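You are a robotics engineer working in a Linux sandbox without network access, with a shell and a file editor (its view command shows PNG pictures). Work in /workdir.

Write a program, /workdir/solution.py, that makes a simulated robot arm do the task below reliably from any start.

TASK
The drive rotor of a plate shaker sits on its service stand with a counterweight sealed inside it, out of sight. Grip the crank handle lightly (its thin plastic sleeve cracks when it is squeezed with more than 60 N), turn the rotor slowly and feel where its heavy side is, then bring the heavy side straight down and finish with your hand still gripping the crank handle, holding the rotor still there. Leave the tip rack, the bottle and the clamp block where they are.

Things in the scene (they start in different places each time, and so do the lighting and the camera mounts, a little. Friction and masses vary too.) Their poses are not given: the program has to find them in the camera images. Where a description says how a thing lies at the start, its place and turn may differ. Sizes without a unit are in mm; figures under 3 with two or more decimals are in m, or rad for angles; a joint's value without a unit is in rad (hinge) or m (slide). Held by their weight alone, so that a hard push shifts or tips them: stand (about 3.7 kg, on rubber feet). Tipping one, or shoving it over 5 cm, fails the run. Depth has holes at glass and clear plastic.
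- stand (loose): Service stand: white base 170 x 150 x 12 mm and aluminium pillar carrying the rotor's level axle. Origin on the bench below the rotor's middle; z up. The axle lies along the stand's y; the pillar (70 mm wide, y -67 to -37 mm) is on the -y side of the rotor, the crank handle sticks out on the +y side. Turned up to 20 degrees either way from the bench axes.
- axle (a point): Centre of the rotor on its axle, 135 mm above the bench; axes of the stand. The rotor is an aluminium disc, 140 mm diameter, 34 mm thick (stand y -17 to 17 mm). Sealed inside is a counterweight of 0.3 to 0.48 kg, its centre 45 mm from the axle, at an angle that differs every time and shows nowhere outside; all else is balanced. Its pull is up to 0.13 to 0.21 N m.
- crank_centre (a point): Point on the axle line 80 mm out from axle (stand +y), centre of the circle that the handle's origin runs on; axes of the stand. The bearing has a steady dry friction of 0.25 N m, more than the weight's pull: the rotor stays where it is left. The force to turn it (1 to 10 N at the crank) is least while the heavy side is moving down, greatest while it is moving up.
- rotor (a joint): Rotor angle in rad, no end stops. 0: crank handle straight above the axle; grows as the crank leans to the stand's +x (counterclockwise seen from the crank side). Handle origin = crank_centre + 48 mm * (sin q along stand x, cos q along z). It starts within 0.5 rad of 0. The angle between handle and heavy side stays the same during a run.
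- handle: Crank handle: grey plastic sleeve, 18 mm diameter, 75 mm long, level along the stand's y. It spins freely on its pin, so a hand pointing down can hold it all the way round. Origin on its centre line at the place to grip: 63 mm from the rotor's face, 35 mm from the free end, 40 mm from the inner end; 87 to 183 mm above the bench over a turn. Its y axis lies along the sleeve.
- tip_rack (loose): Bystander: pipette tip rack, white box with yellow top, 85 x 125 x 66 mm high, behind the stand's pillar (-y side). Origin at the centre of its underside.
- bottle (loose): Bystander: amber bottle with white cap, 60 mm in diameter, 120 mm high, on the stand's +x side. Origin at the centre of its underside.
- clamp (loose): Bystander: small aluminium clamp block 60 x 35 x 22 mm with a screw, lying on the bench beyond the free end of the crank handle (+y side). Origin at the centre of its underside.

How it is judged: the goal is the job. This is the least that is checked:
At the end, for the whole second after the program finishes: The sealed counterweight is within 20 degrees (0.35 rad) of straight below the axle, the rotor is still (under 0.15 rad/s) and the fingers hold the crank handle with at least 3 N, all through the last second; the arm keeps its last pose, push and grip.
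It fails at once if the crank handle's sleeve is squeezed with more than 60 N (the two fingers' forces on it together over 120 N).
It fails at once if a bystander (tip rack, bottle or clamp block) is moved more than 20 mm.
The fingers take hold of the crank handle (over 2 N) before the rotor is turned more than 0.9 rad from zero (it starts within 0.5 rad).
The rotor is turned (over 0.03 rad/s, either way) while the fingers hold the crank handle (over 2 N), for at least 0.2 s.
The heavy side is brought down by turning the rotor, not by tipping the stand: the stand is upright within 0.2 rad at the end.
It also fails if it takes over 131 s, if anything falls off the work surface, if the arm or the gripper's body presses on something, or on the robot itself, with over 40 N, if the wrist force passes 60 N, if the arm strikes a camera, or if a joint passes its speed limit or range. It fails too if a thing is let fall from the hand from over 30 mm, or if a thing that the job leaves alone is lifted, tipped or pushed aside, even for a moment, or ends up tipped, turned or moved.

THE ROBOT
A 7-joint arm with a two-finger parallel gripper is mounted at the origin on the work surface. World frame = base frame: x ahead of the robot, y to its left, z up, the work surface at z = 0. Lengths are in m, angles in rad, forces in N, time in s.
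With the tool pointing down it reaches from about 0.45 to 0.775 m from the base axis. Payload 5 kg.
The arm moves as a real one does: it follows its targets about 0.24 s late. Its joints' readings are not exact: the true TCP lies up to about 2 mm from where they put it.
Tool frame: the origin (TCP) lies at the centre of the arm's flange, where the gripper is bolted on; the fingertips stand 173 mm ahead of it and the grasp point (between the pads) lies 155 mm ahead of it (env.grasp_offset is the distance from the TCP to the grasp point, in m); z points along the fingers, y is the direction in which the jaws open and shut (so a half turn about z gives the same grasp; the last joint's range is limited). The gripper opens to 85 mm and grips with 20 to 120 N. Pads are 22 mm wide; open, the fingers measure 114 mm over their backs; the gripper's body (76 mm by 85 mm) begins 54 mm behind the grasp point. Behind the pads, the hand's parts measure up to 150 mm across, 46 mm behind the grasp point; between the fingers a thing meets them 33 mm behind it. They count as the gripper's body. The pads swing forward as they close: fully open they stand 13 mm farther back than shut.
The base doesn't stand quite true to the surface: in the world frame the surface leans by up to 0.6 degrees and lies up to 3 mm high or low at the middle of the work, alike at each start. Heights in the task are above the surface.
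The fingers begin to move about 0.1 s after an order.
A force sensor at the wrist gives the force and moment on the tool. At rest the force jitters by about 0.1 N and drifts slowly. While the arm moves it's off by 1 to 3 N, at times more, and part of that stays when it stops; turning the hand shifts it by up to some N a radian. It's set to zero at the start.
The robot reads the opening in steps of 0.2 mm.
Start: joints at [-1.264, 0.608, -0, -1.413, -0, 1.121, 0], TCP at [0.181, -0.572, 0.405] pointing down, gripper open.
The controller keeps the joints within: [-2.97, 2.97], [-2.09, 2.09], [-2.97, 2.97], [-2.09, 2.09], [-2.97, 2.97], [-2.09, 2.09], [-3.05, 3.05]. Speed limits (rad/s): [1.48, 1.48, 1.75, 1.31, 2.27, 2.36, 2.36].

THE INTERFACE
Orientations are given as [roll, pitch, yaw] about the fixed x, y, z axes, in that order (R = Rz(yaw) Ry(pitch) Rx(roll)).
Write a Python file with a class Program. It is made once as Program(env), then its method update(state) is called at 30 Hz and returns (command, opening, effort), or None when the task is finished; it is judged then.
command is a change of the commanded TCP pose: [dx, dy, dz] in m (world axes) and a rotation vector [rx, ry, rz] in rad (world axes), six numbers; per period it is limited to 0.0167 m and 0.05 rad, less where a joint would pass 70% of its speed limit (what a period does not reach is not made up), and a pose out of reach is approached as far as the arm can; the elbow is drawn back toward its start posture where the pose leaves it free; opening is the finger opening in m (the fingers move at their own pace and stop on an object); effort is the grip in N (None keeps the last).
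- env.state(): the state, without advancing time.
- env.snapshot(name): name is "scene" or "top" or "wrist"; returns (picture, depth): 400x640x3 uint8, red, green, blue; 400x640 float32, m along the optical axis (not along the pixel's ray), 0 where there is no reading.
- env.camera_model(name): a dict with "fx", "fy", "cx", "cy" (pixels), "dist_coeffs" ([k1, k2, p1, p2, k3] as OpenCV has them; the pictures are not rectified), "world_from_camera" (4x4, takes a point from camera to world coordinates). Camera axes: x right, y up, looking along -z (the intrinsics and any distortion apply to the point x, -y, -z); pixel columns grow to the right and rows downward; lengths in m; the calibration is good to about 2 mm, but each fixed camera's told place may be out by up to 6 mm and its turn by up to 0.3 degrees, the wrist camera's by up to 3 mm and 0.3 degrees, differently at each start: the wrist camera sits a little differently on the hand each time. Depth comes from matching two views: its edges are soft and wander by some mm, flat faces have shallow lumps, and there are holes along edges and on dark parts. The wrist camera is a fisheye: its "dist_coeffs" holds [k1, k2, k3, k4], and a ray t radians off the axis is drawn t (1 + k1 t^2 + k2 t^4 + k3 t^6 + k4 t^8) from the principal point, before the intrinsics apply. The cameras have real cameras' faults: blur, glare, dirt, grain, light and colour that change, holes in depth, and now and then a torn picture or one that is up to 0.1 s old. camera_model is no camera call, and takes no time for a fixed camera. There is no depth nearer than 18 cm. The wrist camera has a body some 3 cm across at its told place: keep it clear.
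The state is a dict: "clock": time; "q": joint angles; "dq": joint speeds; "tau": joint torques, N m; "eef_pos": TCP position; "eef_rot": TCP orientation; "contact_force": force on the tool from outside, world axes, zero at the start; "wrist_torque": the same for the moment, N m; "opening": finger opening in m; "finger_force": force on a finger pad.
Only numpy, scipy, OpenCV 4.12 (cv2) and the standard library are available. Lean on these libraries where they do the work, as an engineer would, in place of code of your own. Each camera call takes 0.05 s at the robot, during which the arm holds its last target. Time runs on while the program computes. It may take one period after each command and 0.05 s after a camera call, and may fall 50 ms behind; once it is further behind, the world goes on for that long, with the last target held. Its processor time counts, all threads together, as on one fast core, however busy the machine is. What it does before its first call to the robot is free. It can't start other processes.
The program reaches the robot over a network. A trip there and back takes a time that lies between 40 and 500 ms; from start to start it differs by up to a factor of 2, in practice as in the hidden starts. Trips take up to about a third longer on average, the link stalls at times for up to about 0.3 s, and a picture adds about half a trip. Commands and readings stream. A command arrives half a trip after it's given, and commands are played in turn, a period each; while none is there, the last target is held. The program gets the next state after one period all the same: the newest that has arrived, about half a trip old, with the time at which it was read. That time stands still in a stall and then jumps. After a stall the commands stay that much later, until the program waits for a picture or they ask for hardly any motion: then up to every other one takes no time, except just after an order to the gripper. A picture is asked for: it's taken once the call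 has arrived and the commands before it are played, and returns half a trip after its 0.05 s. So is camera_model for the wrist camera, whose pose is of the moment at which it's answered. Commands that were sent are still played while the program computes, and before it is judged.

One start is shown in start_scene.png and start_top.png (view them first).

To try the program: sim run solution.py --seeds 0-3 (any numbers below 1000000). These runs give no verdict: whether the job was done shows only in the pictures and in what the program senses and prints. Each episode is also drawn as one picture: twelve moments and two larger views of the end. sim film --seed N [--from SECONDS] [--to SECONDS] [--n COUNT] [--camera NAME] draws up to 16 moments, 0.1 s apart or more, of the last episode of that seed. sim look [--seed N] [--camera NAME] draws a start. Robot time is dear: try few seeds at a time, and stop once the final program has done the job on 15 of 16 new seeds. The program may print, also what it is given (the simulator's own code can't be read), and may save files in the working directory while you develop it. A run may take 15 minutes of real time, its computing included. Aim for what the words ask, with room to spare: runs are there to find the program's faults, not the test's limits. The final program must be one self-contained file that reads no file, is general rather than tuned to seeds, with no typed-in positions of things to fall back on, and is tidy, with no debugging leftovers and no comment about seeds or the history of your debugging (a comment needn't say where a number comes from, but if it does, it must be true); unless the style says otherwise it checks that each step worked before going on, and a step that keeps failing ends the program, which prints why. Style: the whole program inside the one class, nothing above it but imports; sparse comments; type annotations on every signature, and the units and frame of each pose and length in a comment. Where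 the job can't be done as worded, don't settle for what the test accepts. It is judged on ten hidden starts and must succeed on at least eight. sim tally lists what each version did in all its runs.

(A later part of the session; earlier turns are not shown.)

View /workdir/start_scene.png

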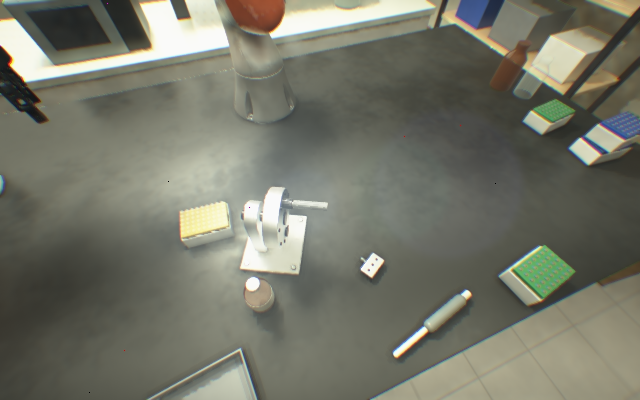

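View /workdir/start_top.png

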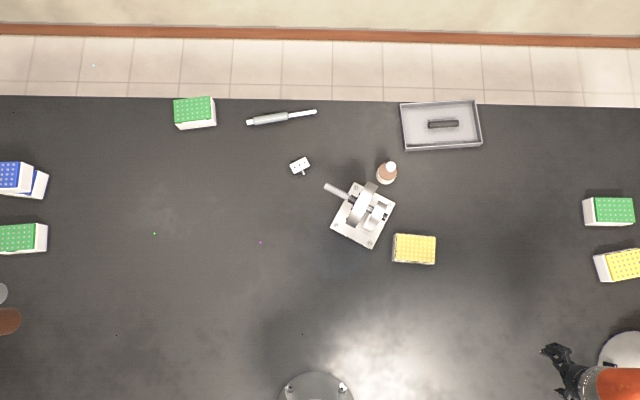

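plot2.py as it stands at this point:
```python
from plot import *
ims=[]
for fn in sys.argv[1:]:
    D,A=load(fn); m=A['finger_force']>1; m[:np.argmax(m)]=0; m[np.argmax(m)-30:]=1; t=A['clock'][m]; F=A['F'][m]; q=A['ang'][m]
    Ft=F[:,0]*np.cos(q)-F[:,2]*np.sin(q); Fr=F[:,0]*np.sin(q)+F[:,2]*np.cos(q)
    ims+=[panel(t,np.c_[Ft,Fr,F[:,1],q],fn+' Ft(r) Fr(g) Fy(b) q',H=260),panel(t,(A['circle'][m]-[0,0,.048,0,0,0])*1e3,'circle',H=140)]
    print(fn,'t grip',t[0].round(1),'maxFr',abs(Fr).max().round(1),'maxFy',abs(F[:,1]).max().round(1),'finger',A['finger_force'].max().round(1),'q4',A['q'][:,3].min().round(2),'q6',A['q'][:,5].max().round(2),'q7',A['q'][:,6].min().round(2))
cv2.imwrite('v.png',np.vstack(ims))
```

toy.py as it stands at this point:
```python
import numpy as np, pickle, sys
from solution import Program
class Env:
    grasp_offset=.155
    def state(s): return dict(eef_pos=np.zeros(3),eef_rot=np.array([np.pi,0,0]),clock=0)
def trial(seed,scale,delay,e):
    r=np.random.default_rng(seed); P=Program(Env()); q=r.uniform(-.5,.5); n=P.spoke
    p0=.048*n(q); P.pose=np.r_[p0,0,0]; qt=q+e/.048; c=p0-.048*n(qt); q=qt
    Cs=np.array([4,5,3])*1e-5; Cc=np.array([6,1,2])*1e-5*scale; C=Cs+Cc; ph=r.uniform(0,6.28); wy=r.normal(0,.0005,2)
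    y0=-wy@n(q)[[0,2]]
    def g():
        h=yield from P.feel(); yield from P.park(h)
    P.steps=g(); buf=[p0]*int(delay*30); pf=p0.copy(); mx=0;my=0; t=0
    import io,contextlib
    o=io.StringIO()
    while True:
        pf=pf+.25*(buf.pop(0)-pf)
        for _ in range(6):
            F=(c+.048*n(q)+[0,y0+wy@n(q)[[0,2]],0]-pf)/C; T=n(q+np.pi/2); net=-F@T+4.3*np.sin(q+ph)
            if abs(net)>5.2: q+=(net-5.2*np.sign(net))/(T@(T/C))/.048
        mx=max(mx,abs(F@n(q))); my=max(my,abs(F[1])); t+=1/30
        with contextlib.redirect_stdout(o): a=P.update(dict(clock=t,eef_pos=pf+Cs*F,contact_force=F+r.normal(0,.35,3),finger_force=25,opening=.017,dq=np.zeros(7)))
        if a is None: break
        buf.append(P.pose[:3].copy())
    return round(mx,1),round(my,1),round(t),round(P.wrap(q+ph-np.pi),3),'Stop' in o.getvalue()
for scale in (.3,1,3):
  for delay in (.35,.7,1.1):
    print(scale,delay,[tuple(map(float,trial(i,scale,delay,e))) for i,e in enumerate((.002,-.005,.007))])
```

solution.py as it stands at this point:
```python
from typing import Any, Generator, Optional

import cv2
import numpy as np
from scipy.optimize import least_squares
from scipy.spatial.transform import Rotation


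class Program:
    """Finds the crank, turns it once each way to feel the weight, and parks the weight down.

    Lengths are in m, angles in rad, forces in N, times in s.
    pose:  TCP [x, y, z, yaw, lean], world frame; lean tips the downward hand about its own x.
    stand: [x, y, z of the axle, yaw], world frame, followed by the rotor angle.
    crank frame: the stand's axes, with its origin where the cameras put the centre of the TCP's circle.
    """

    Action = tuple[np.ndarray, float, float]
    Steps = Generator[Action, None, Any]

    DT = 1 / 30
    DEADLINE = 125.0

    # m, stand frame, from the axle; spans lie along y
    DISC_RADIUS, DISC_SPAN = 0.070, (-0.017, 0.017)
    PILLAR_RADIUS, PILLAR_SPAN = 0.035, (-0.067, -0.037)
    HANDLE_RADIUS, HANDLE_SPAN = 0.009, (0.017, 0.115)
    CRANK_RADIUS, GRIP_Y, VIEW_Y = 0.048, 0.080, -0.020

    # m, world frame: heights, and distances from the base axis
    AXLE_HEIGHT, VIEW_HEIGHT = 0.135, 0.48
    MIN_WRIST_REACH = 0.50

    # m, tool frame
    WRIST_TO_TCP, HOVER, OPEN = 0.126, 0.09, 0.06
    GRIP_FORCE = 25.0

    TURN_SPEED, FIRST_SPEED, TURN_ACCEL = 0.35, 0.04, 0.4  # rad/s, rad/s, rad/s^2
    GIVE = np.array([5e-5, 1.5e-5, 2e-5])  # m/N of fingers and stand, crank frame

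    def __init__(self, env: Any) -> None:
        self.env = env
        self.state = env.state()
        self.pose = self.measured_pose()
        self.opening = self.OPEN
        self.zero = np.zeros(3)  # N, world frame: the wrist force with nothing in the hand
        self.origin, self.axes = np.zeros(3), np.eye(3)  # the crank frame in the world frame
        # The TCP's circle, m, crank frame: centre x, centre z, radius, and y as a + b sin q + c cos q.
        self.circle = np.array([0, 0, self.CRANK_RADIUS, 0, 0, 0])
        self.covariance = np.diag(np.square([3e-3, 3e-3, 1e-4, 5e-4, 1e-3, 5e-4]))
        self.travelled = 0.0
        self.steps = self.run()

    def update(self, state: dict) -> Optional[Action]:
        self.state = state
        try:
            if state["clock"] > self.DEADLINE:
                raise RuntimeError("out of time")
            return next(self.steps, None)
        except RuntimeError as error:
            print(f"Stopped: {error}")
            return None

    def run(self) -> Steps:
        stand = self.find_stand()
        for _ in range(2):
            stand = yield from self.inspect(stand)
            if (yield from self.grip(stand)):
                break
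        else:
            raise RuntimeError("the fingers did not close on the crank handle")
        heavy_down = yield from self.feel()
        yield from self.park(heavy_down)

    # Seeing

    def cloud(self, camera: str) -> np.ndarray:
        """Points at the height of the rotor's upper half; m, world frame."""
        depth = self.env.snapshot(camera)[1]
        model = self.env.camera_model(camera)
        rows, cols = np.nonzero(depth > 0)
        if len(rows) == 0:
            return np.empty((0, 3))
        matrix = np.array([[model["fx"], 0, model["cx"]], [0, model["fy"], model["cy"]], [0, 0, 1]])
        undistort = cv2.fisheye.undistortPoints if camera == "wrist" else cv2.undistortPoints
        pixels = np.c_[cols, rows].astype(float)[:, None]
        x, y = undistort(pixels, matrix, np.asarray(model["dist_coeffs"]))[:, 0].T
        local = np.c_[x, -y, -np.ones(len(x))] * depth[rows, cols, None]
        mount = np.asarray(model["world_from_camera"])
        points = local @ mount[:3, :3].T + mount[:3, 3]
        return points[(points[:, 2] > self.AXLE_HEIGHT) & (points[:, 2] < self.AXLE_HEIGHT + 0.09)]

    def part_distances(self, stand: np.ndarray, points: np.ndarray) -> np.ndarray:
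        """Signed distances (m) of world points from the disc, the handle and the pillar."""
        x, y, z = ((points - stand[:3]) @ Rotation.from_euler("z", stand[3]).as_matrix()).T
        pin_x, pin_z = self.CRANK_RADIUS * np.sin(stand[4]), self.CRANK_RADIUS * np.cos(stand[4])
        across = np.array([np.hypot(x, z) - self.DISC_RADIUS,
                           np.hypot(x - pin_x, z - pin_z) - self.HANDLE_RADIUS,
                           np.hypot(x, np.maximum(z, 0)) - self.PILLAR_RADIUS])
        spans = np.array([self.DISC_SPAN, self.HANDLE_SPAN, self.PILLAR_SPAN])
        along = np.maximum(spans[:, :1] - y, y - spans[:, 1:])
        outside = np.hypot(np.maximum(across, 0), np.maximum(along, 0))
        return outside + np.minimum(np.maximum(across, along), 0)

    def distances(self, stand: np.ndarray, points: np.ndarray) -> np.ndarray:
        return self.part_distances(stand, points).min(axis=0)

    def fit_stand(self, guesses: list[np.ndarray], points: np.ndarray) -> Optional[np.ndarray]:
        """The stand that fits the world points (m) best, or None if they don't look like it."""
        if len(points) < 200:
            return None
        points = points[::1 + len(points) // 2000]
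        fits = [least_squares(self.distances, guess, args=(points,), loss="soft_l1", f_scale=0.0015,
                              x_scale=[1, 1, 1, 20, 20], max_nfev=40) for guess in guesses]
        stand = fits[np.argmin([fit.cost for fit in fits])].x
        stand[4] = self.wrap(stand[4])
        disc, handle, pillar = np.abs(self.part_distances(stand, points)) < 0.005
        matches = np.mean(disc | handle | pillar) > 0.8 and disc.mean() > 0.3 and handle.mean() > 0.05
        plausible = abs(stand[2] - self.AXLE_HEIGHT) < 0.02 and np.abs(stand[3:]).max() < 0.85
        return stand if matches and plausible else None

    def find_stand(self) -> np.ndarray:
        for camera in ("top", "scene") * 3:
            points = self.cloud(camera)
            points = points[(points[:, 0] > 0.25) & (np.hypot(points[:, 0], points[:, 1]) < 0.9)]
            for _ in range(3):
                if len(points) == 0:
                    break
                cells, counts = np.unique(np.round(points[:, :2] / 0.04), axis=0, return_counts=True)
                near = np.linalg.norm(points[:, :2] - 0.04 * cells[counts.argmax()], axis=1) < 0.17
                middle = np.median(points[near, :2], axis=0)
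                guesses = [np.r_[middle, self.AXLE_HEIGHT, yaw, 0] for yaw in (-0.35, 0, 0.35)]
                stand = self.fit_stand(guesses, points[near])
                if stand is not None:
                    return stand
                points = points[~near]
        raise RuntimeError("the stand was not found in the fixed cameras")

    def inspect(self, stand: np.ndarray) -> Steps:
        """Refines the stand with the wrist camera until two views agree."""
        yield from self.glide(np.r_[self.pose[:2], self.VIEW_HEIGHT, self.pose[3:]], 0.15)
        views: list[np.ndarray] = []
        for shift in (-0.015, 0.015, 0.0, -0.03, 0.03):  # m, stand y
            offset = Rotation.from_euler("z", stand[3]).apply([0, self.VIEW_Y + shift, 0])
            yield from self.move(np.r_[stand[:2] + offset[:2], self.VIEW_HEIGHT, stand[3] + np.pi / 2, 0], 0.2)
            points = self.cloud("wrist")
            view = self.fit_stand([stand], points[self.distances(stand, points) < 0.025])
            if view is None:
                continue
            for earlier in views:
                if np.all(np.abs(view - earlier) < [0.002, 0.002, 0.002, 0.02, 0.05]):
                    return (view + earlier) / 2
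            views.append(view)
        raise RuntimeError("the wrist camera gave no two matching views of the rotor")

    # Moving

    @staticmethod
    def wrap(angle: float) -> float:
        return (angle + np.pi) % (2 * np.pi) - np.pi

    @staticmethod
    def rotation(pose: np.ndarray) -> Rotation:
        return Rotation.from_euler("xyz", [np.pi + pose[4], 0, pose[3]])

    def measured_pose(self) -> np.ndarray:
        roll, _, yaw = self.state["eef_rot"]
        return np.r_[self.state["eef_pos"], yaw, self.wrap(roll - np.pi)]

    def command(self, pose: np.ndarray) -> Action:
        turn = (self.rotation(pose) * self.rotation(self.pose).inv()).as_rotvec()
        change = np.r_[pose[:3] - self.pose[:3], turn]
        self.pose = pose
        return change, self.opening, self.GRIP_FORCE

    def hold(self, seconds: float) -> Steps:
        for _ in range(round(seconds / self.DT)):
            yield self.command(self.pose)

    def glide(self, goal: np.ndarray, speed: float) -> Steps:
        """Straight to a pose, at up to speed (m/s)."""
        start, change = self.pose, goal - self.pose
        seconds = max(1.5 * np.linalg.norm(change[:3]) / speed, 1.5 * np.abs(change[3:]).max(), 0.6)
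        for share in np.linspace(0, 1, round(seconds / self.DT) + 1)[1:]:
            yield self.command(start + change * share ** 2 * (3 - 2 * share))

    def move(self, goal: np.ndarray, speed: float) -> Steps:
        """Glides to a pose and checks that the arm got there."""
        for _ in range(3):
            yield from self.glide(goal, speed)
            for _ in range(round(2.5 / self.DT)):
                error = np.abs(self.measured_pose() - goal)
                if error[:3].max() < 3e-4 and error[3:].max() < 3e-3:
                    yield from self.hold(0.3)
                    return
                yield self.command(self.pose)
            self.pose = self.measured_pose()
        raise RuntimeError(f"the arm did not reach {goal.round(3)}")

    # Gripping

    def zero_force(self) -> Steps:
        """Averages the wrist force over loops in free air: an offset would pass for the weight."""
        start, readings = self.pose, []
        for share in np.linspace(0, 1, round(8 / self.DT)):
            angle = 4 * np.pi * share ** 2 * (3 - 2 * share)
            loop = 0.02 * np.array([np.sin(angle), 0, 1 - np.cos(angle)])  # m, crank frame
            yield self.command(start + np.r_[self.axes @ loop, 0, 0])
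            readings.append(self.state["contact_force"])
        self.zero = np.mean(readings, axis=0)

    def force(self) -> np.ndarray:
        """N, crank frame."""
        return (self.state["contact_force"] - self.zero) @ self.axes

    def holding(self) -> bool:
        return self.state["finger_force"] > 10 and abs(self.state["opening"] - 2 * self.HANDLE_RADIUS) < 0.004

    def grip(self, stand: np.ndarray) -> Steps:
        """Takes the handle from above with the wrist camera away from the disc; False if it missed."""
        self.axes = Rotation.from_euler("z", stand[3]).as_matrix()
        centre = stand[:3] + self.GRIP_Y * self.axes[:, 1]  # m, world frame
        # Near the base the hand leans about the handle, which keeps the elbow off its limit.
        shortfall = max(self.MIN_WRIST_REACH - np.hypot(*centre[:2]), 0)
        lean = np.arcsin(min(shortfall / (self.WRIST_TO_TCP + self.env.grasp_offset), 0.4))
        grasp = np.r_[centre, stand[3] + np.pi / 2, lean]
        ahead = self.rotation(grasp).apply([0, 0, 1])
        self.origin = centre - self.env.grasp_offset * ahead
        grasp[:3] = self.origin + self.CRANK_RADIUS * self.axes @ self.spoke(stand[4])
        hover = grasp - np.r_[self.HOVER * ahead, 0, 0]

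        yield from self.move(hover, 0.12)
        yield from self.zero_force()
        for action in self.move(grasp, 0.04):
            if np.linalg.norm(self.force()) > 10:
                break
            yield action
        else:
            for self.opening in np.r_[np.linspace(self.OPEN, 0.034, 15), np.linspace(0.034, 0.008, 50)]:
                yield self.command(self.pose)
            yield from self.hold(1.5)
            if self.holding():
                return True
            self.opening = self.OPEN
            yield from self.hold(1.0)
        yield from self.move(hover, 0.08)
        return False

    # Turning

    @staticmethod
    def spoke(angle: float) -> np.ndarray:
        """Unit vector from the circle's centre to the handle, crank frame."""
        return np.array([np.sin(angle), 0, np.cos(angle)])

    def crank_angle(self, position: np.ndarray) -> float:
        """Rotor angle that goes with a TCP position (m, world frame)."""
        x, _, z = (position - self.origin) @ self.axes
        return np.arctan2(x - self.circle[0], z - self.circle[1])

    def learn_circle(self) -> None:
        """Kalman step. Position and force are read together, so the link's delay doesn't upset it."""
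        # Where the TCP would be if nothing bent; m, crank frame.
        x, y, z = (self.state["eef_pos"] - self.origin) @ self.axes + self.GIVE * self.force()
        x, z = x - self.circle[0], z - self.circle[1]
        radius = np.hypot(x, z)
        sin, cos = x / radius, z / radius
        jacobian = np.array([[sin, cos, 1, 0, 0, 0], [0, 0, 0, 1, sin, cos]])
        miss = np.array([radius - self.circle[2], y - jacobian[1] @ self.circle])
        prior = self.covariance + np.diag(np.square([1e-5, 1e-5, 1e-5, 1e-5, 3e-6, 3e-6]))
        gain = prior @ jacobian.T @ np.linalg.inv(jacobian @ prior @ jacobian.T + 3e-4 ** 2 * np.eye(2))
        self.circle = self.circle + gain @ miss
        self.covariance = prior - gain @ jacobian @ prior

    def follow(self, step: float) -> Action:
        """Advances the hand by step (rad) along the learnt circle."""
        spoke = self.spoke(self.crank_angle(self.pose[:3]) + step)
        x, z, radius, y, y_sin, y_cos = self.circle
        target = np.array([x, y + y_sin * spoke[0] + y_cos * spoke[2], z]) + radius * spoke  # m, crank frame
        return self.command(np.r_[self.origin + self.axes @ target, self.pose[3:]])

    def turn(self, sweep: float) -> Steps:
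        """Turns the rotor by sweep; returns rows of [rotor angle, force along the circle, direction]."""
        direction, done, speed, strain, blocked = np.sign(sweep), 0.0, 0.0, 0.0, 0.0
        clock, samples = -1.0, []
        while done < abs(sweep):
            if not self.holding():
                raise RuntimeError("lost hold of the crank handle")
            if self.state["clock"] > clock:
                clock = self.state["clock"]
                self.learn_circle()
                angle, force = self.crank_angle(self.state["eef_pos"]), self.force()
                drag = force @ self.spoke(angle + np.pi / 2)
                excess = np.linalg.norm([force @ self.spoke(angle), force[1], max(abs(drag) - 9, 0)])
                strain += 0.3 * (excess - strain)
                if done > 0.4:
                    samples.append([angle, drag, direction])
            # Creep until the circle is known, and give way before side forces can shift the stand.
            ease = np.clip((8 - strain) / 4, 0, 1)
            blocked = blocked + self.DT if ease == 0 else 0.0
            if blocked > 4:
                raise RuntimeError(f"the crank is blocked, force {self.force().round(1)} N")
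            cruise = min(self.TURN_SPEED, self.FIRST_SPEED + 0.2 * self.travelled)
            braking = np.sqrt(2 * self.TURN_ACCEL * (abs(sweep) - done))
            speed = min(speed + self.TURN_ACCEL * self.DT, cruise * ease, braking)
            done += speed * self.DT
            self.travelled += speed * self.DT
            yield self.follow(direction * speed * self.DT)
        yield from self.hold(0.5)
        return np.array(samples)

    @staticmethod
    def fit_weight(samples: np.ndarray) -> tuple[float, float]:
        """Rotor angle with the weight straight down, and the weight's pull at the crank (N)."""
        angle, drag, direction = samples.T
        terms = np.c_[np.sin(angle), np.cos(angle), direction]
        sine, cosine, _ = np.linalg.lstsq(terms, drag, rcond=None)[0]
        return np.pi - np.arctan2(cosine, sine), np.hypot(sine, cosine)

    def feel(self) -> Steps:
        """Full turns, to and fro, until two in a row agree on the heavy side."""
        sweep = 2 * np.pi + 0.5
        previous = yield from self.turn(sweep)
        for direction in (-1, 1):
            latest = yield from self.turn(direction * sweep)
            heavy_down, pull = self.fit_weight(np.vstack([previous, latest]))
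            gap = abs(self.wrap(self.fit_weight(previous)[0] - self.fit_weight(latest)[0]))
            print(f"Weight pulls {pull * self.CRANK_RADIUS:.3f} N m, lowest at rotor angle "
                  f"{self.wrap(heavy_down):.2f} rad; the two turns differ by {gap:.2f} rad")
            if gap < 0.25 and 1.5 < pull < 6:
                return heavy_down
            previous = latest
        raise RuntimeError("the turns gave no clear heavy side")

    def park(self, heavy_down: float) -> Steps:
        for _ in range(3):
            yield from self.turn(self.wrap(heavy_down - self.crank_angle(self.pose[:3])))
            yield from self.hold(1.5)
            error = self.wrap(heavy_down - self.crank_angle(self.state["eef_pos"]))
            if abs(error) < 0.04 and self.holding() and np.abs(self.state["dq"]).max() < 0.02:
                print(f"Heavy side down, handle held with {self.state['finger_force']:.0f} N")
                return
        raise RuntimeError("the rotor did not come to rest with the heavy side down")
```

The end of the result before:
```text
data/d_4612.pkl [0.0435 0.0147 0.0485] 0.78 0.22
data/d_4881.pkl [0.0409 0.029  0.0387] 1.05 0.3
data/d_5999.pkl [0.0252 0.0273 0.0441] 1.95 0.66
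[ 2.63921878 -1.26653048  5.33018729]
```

```bash
cd /workdir; python3 - <<'E'
s=open('solution.py').read()
def rep(a,b):
    global s
    assert s.count(a)==1,a
    s=s.replace(a,b)
rep('"""Finds the crank, turns it once each way to feel the weight, and parks the weight down.',
    '"""Grips the crank, rocks the weight across its lowest point to feel where that is, and parks it there.')
rep('''    TURN_SPEED, FIRST_SPEED, TURN_ACCEL = 0.35, 0.04, 0.4  # rad/s, rad/s, rad/s^2
    GIVE = np.array([5e-5, 1.5e-5, 2e-5])  # m/N of fingers and stand, crank frame
''','''    TURN_SPEED, FIRST_SPEED, TURN_ACCEL = 0.2, 0.04, 0.4  # rad/s, rad/s, rad/s^2
    # Hauling the weight far uphill would drag the stand, so a swing ends soon after it starts to rise.
    UPHILL_FORCE = 0.25 / CRANK_RADIUS + 1.3
    PRESS = 4.0  # down on the crank, for the grip of the stand's feet

    # m/N, crank frame: the give of fingers and stand, and of these together with the arm
    GIVE = np.array([5e-5, 1.5e-5, 2e-5])
    TOTAL_GIVE = np.array([[9e-5, 0, 2.4e-5], [0, 6e-5, 0], [2.4e-5, 0, 5.5e-5]])
''')
rep('''        self.travelled = 0.0
''','''        self.turned, self.explored = 0.0, 0.0  # from where the handle was gripped: now, and at most
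        self.drag = 0.0  # smoothed force on the hand along the circle
''')
a=s.index('    def follow(')
s=s[:a]+'''    def follow(self, step: float) -> Action:
        """Advances the hand by step (rad) along the learnt circle."""
        self.turned += step
        self.explored = max(self.explored, abs(self.turned))
        angle = self.crank_angle(self.pose[:3]) + step
        spoke = self.spoke(angle)
        load = self.drag * self.spoke(angle + np.pi / 2) + self.PRESS * spoke[2] * spoke
        x, z, radius, y, y_sin, y_cos = self.circle
        radius -= spoke @ self.TOTAL_GIVE @ load
        target = np.array([x, y + y_sin * spoke[0] + y_cos * spoke[2], z]) + radius * spoke  # m, crank frame
        return self.command(np.r_[self.origin + self.axes @ target, self.pose[3:]])

    def turn(self, sweep: float, stop_force: float = np.inf) -> Steps:
        """Turns the rotor by sweep, or until that takes stop_force.

        Returns rows of [rotor angle, force on the hand along the circle, direction].
        """
        direction, left, done = np.sign(sweep), abs(sweep), 0.0
        speed, strain, blocked, clock = 0.0, 0.0, 0.0, -1.0
        start, samples = self.crank_angle(self.pose[:3]), []
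        while left > 0:
            if not self.holding():
                raise RuntimeError("lost hold of the crank handle")
            if self.state["clock"] > clock:
                clock = self.state["clock"]
                self.learn_circle()
                angle, force = self.crank_angle(self.state["eef_pos"]), self.force()
                drag = force @ self.spoke(angle + np.pi / 2)
                self.drag += 0.15 * (drag - self.drag)
                radial = force @ self.spoke(angle) - self.PRESS * np.cos(angle)
                strain += 0.3 * (np.linalg.norm([radial, force[1], max(abs(drag) - 9, 0)]) - strain)
                if samples or direction * self.wrap(angle - start) > 0.06:
                    samples.append([angle, drag, direction])
            if len(samples) > 20 and -direction * self.drag > stop_force:
                left = min(left, speed ** 2 / (2 * self.TURN_ACCEL))
            # Creep until the circle is known, and give way before side forces can shift the stand.
            ease = np.clip((7 - strain) / 4, 0, 1)
            blocked = blocked + self.DT if ease < 0.1 else 0.0
            if blocked > 6:
                raise RuntimeError(f"the crank is blocked, force {self.force().round(1)} N")
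            cruise = min(self.TURN_SPEED, self.FIRST_SPEED + 0.2 * self.explored)
            speed = min(speed + self.TURN_ACCEL * self.DT, cruise * ease, np.sqrt(2 * self.TURN_ACCEL * left))
            left -= speed * self.DT
            yield self.follow(direction * speed * self.DT)
        yield from self.hold(0.8)
        return np.array(samples)

    @staticmethod
    def fit_weight(swings: list[np.ndarray]) -> tuple[float, float]:
        """Rotor angle with the weight straight down, and the weight's full pull at the crank."""
        angle, drag, direction = np.vstack(swings).T
        terms = np.c_[np.sin(angle), np.cos(angle), direction]
        sine, cosine, _ = np.linalg.lstsq(terms, drag, rcond=None)[0]
        return np.pi - np.arctan2(cosine, sine), np.hypot(sine, cosine)

    def feel(self) -> Steps:
        """Swings to and fro until the latest swings agree on the heavy side; returns its lowest angle."""
        # The first swing may be the hard way round: take it with the handle going down, not up.
        direction = np.copysign(1, self.crank_angle(self.pose[:3]))
        swings = []
        for _ in range(6):
            swings.append((yield from self.turn(direction * 2 * np.pi, self.UPHILL_FORCE)))
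            direction = -direction
            if len(swings) < 4:
                continue
            heavy_down, pull = self.fit_weight(swings)
            gap = abs(self.wrap(heavy_down - self.fit_weight(swings[-2:])[0]))
            print(f"Weight pulls {pull * self.CRANK_RADIUS:.3f} N m and is lowest at rotor angle "
                  f"{self.wrap(heavy_down):.2f} rad; the last two swings alone differ by {gap:.2f} rad")
            if gap < 0.12 and 1.5 < pull < 6:
                return heavy_down
        raise RuntimeError("the swings gave no clear heavy side")

'''+s[s.index('    def park('):]
rep("direction, left, done = np.sign(sweep), abs(sweep), 0.0","direction, left = np.sign(sweep), abs(sweep)")
open('solution.py','w').write(s)
E
sed -i 's/trav=s.travelled/trav=s.explored/' tail.txt; cat solution.py tail.txt > dev.py
sed -i 's/Cs=np.array(\[4,5,3\])/Cs=np.array([4,5,3])/; s/4.3\*np.sin/[2.7,4.4][seed%2]*np.sin/; s/trial(i,scale/trial(i+int(delay*100+scale*10),scale/' toy.py; python3 toy.py
mkdir -p old; mv data/d_* old/
python3 - <<'E'
s=open('/workdir/plot2.py').read()
s=s.replace("Fr=F[:,0]*np.sin(q)+F[:,2]*np.cos(q)","Fr=F[:,0]*np.sin(q)+F[:,2]*np.cos(q)-4*np.cos(q); Mz=(A['wrist_torque']@D['axes'])[m,2]")
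s=s.replace("panel(t,(A['circle'][m]-[0,0,.048,0,0,0])*1e3,'circle',H=140)","panel(t,np.c_[(A['circle'][m,:3]-[0,0,.048])*1e3,Mz*10],'circle, Mz*10(k)',H=120)")
s=s.replace("'maxFy'","'Mz range',np.ptp(Mz[90:]).round(2),'usage',(abs(F[:,0])-.5*F[:,2]).max().round(1),'maxFy'")
open('/workdir/plot2.py','w').write(s)
E
sim run dev.py --seeds 2-4; python3 plot2.py data/d_*.pkl
```

View /workdir/v.png

```text
0.3 0.35 [(10.6, 0.2, 45.0, 0.01, 0.0), (7.7, 0.4, 34.0, -0.001, 0.0), (10.7, 0.5, 45.0, -0.01, 0.0)]
0.3 0.7 [(12.8, 0.3, 41.0, 0.008, 0.0), (11.7, 0.5, 43.0, -0.001, 0.0), (16.2, 0.4, 49.0, 0.005, 0.0)]
0.3 1.1 [(7.9, 2.7, 49.0, 0.005, 0.0), (12.8, 1.1, 59.0, -0.009, 0.0), (12.1, 1.1, 41.0, -0.009, 0.0)]
1 0.35 [(7.2, 0.4, 31.0, -0.01, 0.0), (9.4, 0.5, 51.0, -0.007, 0.0), (8.5, 1.5, 40.0, -0.018, 0.0)]
1 0.7 [(9.3, 1.4, 57.0, -0.01, 0.0), (6.2, 0.6, 42.0, 0.007, 0.0), (5.6, 0.8, 58.0, -0.005, 0.0)]
1 1.1 [(10.2, 1.0, 59.0, -0.005, 0.0), (10.8, 1.5, 46.0, -0.004, 0.0), (6.4, 1.5, 56.0, -0.004, 0.0)]
3 0.35 [(7.4, 0.9, 32.0, 0.029, 0.0), (8.3, 0.8, 45.0, -0.03, 0.0), (12.9, 0.3, 44.0, -0.006, 0.0)]
3 0.7 [(9.2, 0.7, 46.0, -0.006, 0.0), (11.6, 0.8, 41.0, -0.013, 0.0), (10.0, 1.1, 45.0, 0.018, 0.0)]
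3 1.1 [(9.0, 3.2, 48.0, -0.007, 0.0), (9.7, 0.8, 57.0, 0.007, 0.0), (10.2, 1.3, 68.0, -0.0, 0.0)]
seed 2: ran (75.91 s, 0.23 s of it while the program computed)
  peaks (forces smoothed over 0.04 s; joint_speed as a share of its limit): {'wrist_N': 8.87, 'joint_speed': 0.24}
  printed:
    fit 1106 (array([ 0.4881, -0.0597,  0.1373,  0.0077,  0.4132]), array([0.54, 0.16, 0.24]))
    fit 6676 (array([ 0.4838, -0.0625,  0.1323,  0.0227,  0.444 ]), array([0.57, 0.22, 0.21]))
    fit 6719 (array([ 0.4838, -0.0626,  0.1323,  0.021 ,  0.4488]), array([0.59, 0.22, 0.19]))
    Weight pulls 0.163 N m and is lowest at rotor angle 2.37 rad; the last two swings alone differ by 0.01 rad
    Heavy side down, handle held with 26 N
    /workdir/data/d_4881.pkl [-2.11e+00  9.60e-01  4.81e+01  2.00e-01  1.00e-02 -2.30e-01] lean 0.06297977862728706
seed 3: ran (74.72 s, 0.16 s of it while the program computed)
  peaks (forces smoothed over 0.04 s; joint_speed as a share of its limit): {'wrist_N': 9.04, 'joint_speed': 0.24}
  printed:
    fit 1042 (array([ 0.4612,  0.01  ,  0.1342,  0.3023, -0.1999]), array([0.53, 0.16, 0.24]))
    fit 6642 (array([ 0.4615,  0.0143,  0.1325,  0.3068, -0.1893]), array([0.56, 0.22, 0.22]))
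    fit 6745 (array([ 0.4617,  0.0142,  0.1326,  0.3062, -0.196 ]), array([0.58, 0.22, 0.2 ]))
    Weight pulls 0.180 N m and is lowest at rotor angle 2.46 rad; the last two swings alone differ by 0.01 rad
    Heavy side down, handle held with 25 N
    /workdir/data/d_4612.pkl [ 0.71  0.25 48.06  0.16 -0.54 -0.2 ] lean 0.190885047869673
seed 4: ran (72.63 s, 0.19 s of it while the program computed)
  peaks (forces smoothed over 0.04 s; joint_speed as a share of its limit): {'wrist_N': 7.55, 'joint_speed': 0.22}
  printed:
    fit 985 (array([0.6188, 0.0881, 0.1284, 0.0137, 0.5071]), array([0.59, 0.13, 0.2 ]))
    fit 6541 (array([0.6233, 0.0897, 0.1297, 0.0052, 0.4524]), array([0.57, 0.21, 0.21]))
    fit 6576 (array([0.6234, 0.0897, 0.1296, 0.0049, 0.4513]), array([0.59, 0.22, 0.2 ]))
    Weight pulls 0.144 N m and is lowest at rotor angle 1.33 rad; the last two swings alone differ by 0.01 rad
    Heavy side down, handle held with 26 N
    /workdir/data/d_6188.pkl [-0.64  0.48 47.88  0.23 -0.23 -0.2 ] lean 0.0
seed 2 drawn, picture: /workdir/pics/film_12_2.png
seed 3 drawn, picture: /workdir/pics/film_12_3.png
seed 4 drawn, picture: /workdir/pics/film_12_4.png
3 run
data/d_4612.pkl t grip 25.6 maxFr 4.0 Mz range 0.07 usage 7.0 maxFy 1.1 finger 25.8 q4 -1.85 q6 1.32 q7 -1.85
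data/d_4881.pkl t grip 26.0 maxFr 4.8 Mz range 0.07 usage 6.5 maxFy 1.8 finger 25.6 q4 -1.83 q6 1.28 q7 -1.69
data/d_6188.pkl t grip 27.1 maxFr 6.2 Mz range 0.06 usage 9.1 maxFy 1.7 finger 25.6 q4 -1.72 q6 1.35 q7 -1.43
```

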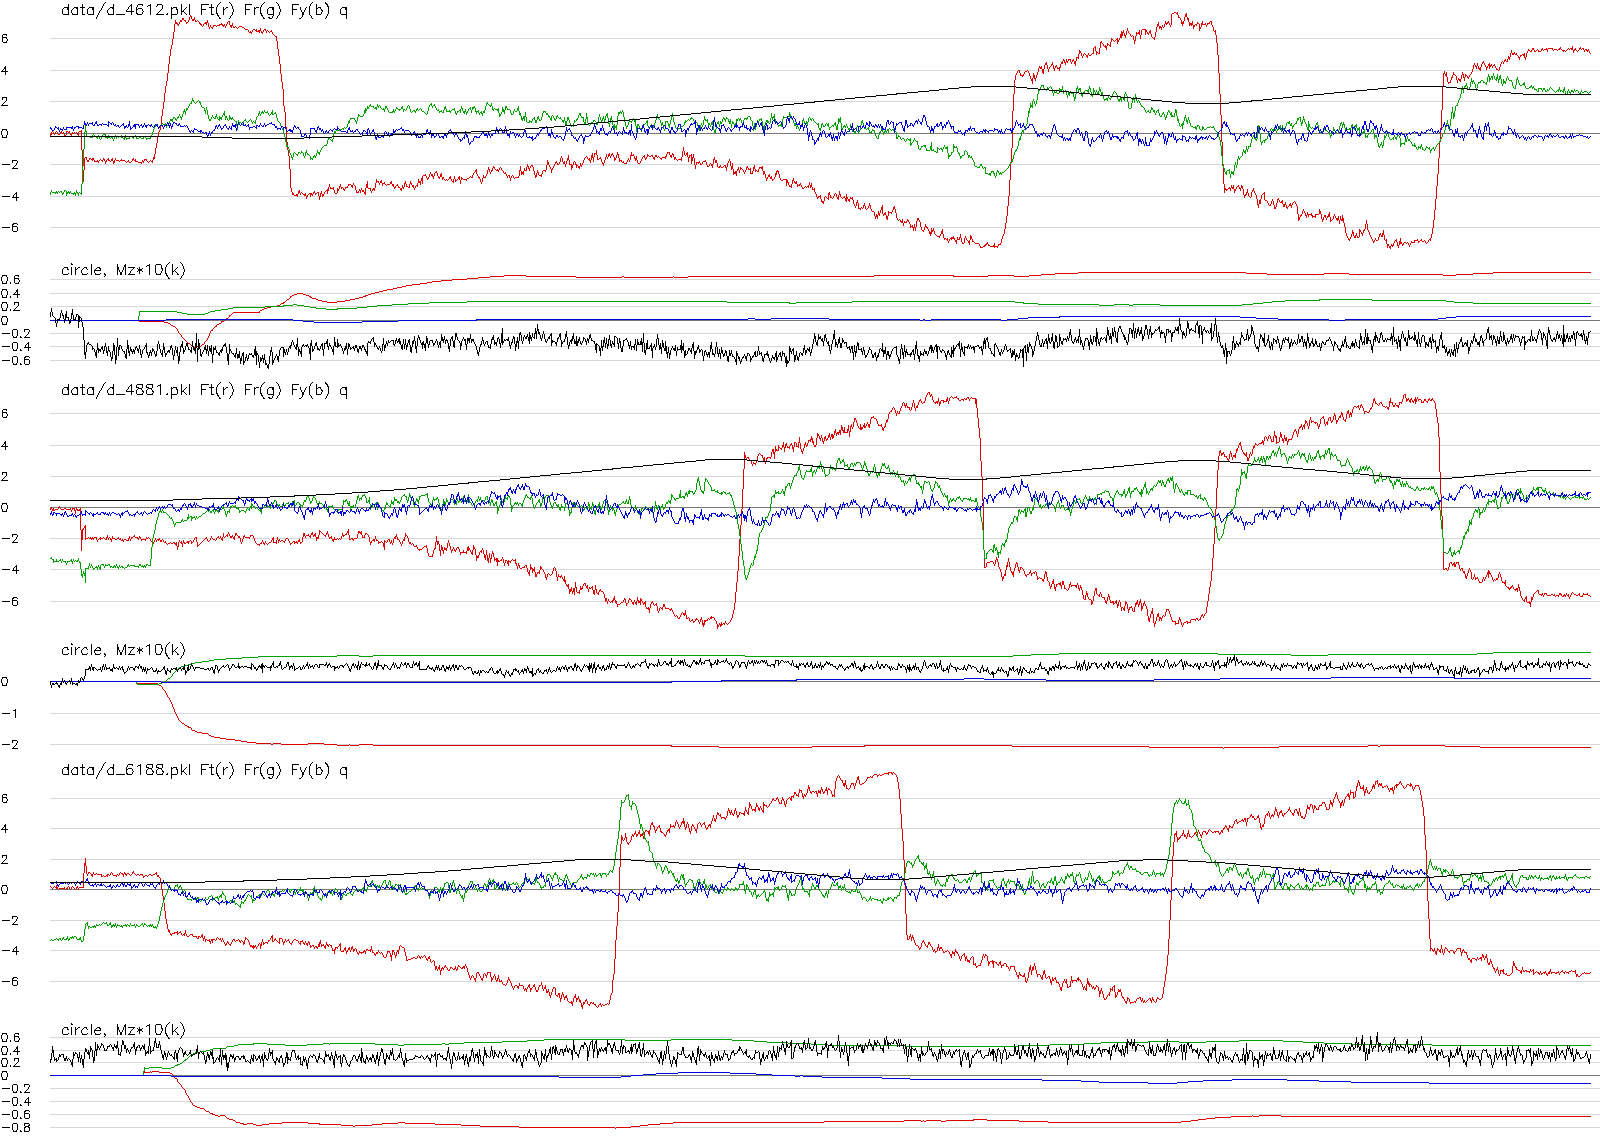

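```bash
cd /workdir; python3 - <<'E'
s=open('solution.py').read()
def rep(a,b):
    global s
    assert s.count(a)==1,a
    s=s.replace(a,b)
rep('''    # Hauling the weight far uphill would drag the stand, so a swing ends soon after it starts to rise.
    UPHILL_FORCE = 0.25 / CRANK_RADIUS + 1.3
''','''    FRICTION = 0.25 / CRANK_RADIUS  # the bearing's, at the crank
    UPHILL_PULL = 1.3  # ends a swing: hauling the weight far uphill would drag the stand
''')
rep('''        self.drag = 0.0  # smoothed force on the hand along the circle
''','''        self.pull, self.rub = 0.0, 0.0  # the weight's and the bearing's force on the hand, along the circle
''')
rep('''        angle = self.crank_angle(self.pose[:3]) + step
        spoke = self.spoke(angle)
        load = self.drag * self.spoke(angle + np.pi / 2) + self.PRESS * spoke[2] * spoke
''','''        angle = self.crank_angle(self.pose[:3]) + step
        spoke, tangent = self.spoke(angle), self.spoke(angle + np.pi / 2)
        wind_up = step * self.CRANK_RADIUS / (tangent @ self.TOTAL_GIVE @ tangent)
        self.rub = np.clip(self.rub - wind_up, -self.FRICTION, self.FRICTION)
        load = (self.pull + self.rub) * tangent + self.PRESS * spoke[2] * spoke
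''')
rep("stop_force: float = np.inf","stop_pull: float = np.inf")
rep("or until that takes stop_force.","or until the weight pulls back with stop_pull.")
rep("                self.drag += 0.15 * (drag - self.drag)\n","")
rep('''                    samples.append([angle, drag, direction])
''','''                    samples.append([angle, drag, direction])
                    self.pull += 0.15 * (drag + direction * self.FRICTION - self.pull)
''')
rep("-direction * self.drag > stop_force","-direction * self.pull > stop_pull")
rep("self.UPHILL_FORCE","self.UPHILL_PULL")
rep("Advances the hand by step (rad) along the learnt circle.","Advances the hand by step (rad) along the learnt circle, allowing for its bending.")
rep('''            for self.opening in np.r_[np.linspace(self.OPEN, 0.034, 15), np.linspace(0.034, 0.008, 50)]:
''','''            for opening in np.r_[np.linspace(self.OPEN, 0.034, 15), np.linspace(0.034, 0.008, 50)]:
                self.opening = opening
''')
open('solution.py','w').write(s)
E
cat solution.py tail.txt > dev.py; python3 toy.py; mv data/d_* old/; sim run dev.py --seeds 4-7 | grep -v 'fit 6'; python3 plot2.py data/d_*.pkl
```

View /workdir/v.png

```text
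0.3 0.35 [(9.5, 0.3, 44.0, 0.009, 0.0), (8.8, 0.4, 34.0, 0.001, 0.0), (9.9, 0.5, 45.0, -0.011, 0.0)]
0.3 0.7 [(10.5, 0.3, 40.0, 0.009, 0.0), (10.6, 0.5, 44.0, -0.001, 0.0), (14.6, 0.4, 49.0, 0.005, 0.0)]
0.3 1.1 [(7.9, 2.7, 49.0, 0.004, 0.0), (11.1, 1.1, 59.0, -0.008, 0.0), (12.4, 1.1, 44.0, -0.013, 0.0)]
1 0.35 [(7.2, 0.4, 31.0, -0.01, 0.0), (7.6, 0.5, 51.0, -0.006, 0.0), (8.4, 1.5, 40.0, -0.016, 0.0)]
1 0.7 [(6.6, 1.4, 56.0, -0.011, 0.0), (6.2, 0.6, 42.0, 0.007, 0.0), (5.8, 0.8, 58.0, -0.004, 0.0)]
1 1.1 [(6.7, 1.0, 59.0, -0.005, 0.0), (9.0, 1.5, 44.0, -0.006, 0.0), (6.1, 1.5, 56.0, -0.003, 0.0)]
3 0.35 [(7.5, 0.9, 32.0, 0.029, 0.0), (8.2, 0.8, 45.0, -0.031, 0.0), (13.1, 0.3, 44.0, -0.003, 0.0)]
3 0.7 [(8.8, 0.7, 45.0, -0.007, 0.0), (8.7, 0.8, 38.0, -0.011, 0.0), (10.1, 1.1, 45.0, 0.025, 0.0)]
3 1.1 [(8.8, 3.2, 47.0, -0.009, 0.0), (8.6, 0.8, 54.0, -0.001, 0.0), (10.2, 1.3, 68.0, 0.001, 0.0)]
seed 4: ran (72.33 s, 0.07 s of it while the program computed)
  peaks (forces smoothed over 0.04 s; joint_speed as a share of its limit): {'wrist_N': 7.78, 'joint_speed': 0.22}
  printed:
    fit 985 (array([0.6188, 0.0881, 0.1284, 0.0137, 0.5071]), array([0.59, 0.13, 0.2 ]))
    Weight pulls 0.146 N m and is lowest at rotor angle 1.33 rad; the last two swings alone differ by 0.00 rad
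    Heavy side down, handle held with 25 N
    /workdir/data/d_6188.pkl [-0.69  0.48 47.92  0.22 -0.22 -0.2 ] lean 0.0
seed 5: ran (77.57 s, 0.37 s of it while the program computed)
  peaks (forces smoothed over 0.04 s; joint_speed as a share of its limit): {'wrist_N': 7.64, 'joint_speed': 0.21}
  printed:
    fit 1014 (array([ 0.5763, -0.002 ,  0.1291,  0.05  , -0.1378]), array([0.53, 0.16, 0.23]))
    Weight pulls 0.181 N m and is lowest at rotor angle -3.06 rad; the last two swings alone differ by 0.02 rad
    Heavy side down, handle held with 25 N
    /workdir/data/d_5763.pkl [-1.59 -0.2  48.06  0.19 -0.18 -0.15] lean 0.0
seed 6: ran (69.38 s, 0.24 s of it while the program computed)
  peaks (forces smoothed over 0.04 s; joint_speed as a share of its limit): {'wrist_N': 10.65, 'joint_speed': 0.19}
  printed:
    fit 1054 (array([ 0.5779, -0.119 ,  0.1353, -0.4689, -0.4332]), array([0.53, 0.17, 0.24]))
    Weight pulls 0.207 N m and is lowest at rotor angle -1.89 rad; the last two swings alone differ by 0.01 rad
    Heavy side down, handle held with 26 N
    /workdir/data/d_5779.pkl [-0.69 -0.14 47.94 -0.07 -0.42 -0.06] lean 0.0
seed 7: ran (68.49 s, 0.34 s of it while the program computed)
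  peaks (forces smoothed over 0.04 s; joint_speed as a share of its limit): {'wrist_N': 7.56, 'joint_speed': 0.22}
  printed:
    fit 1051 (array([ 0.481 , -0.0032,  0.1316, -0.231 ,  0.5126]), array([0.55, 0.15, 0.22]))
    Weight pulls 0.175 N m and is lowest at rotor angle 1.88 rad; the last two swings alone differ by 0.00 rad
    Heavy side down, handle held with 26 N
    /workdir/data/d_4810.pkl [-0.09  0.64 47.97  0.19 -0.23 -0.18] lean 0.0
seed 4 drawn, picture: /workdir/pics/film_16_4.png
seed 5 drawn, picture: /workdir/pics/film_16_5.png
seed 6 drawn, picture: /workdir/pics/film_16_6.png
seed 7 drawn, picture: /workdir/pics/film_16_7.png
4 run
data/d_4810.pkl t grip 25.2 maxFr 4.7 Mz range 0.06 usage 6.3 maxFy 1.8 finger 25.7 q4 -1.83 q6 1.28 q7 -1.35
data/d_5763.pkl t grip 25.7 maxFr 4.2 Mz range 0.09 usage 8.7 maxFy 1.1 finger 25.5 q4 -1.73 q6 1.28 q7 -1.6
data/d_5779.pkl t grip 26.4 maxFr 3.4 Mz range 0.08 usage 10.1 maxFy 1.9 finger 25.8 q4 -1.59 q6 1.28 q7 -1.29
data/d_6188.pkl t grip 27.1 maxFr 3.5 Mz range 0.06 usage 9.1 maxFy 1.7 finger 25.5 q4 -1.72 q6 1.35 q7 -1.43
```

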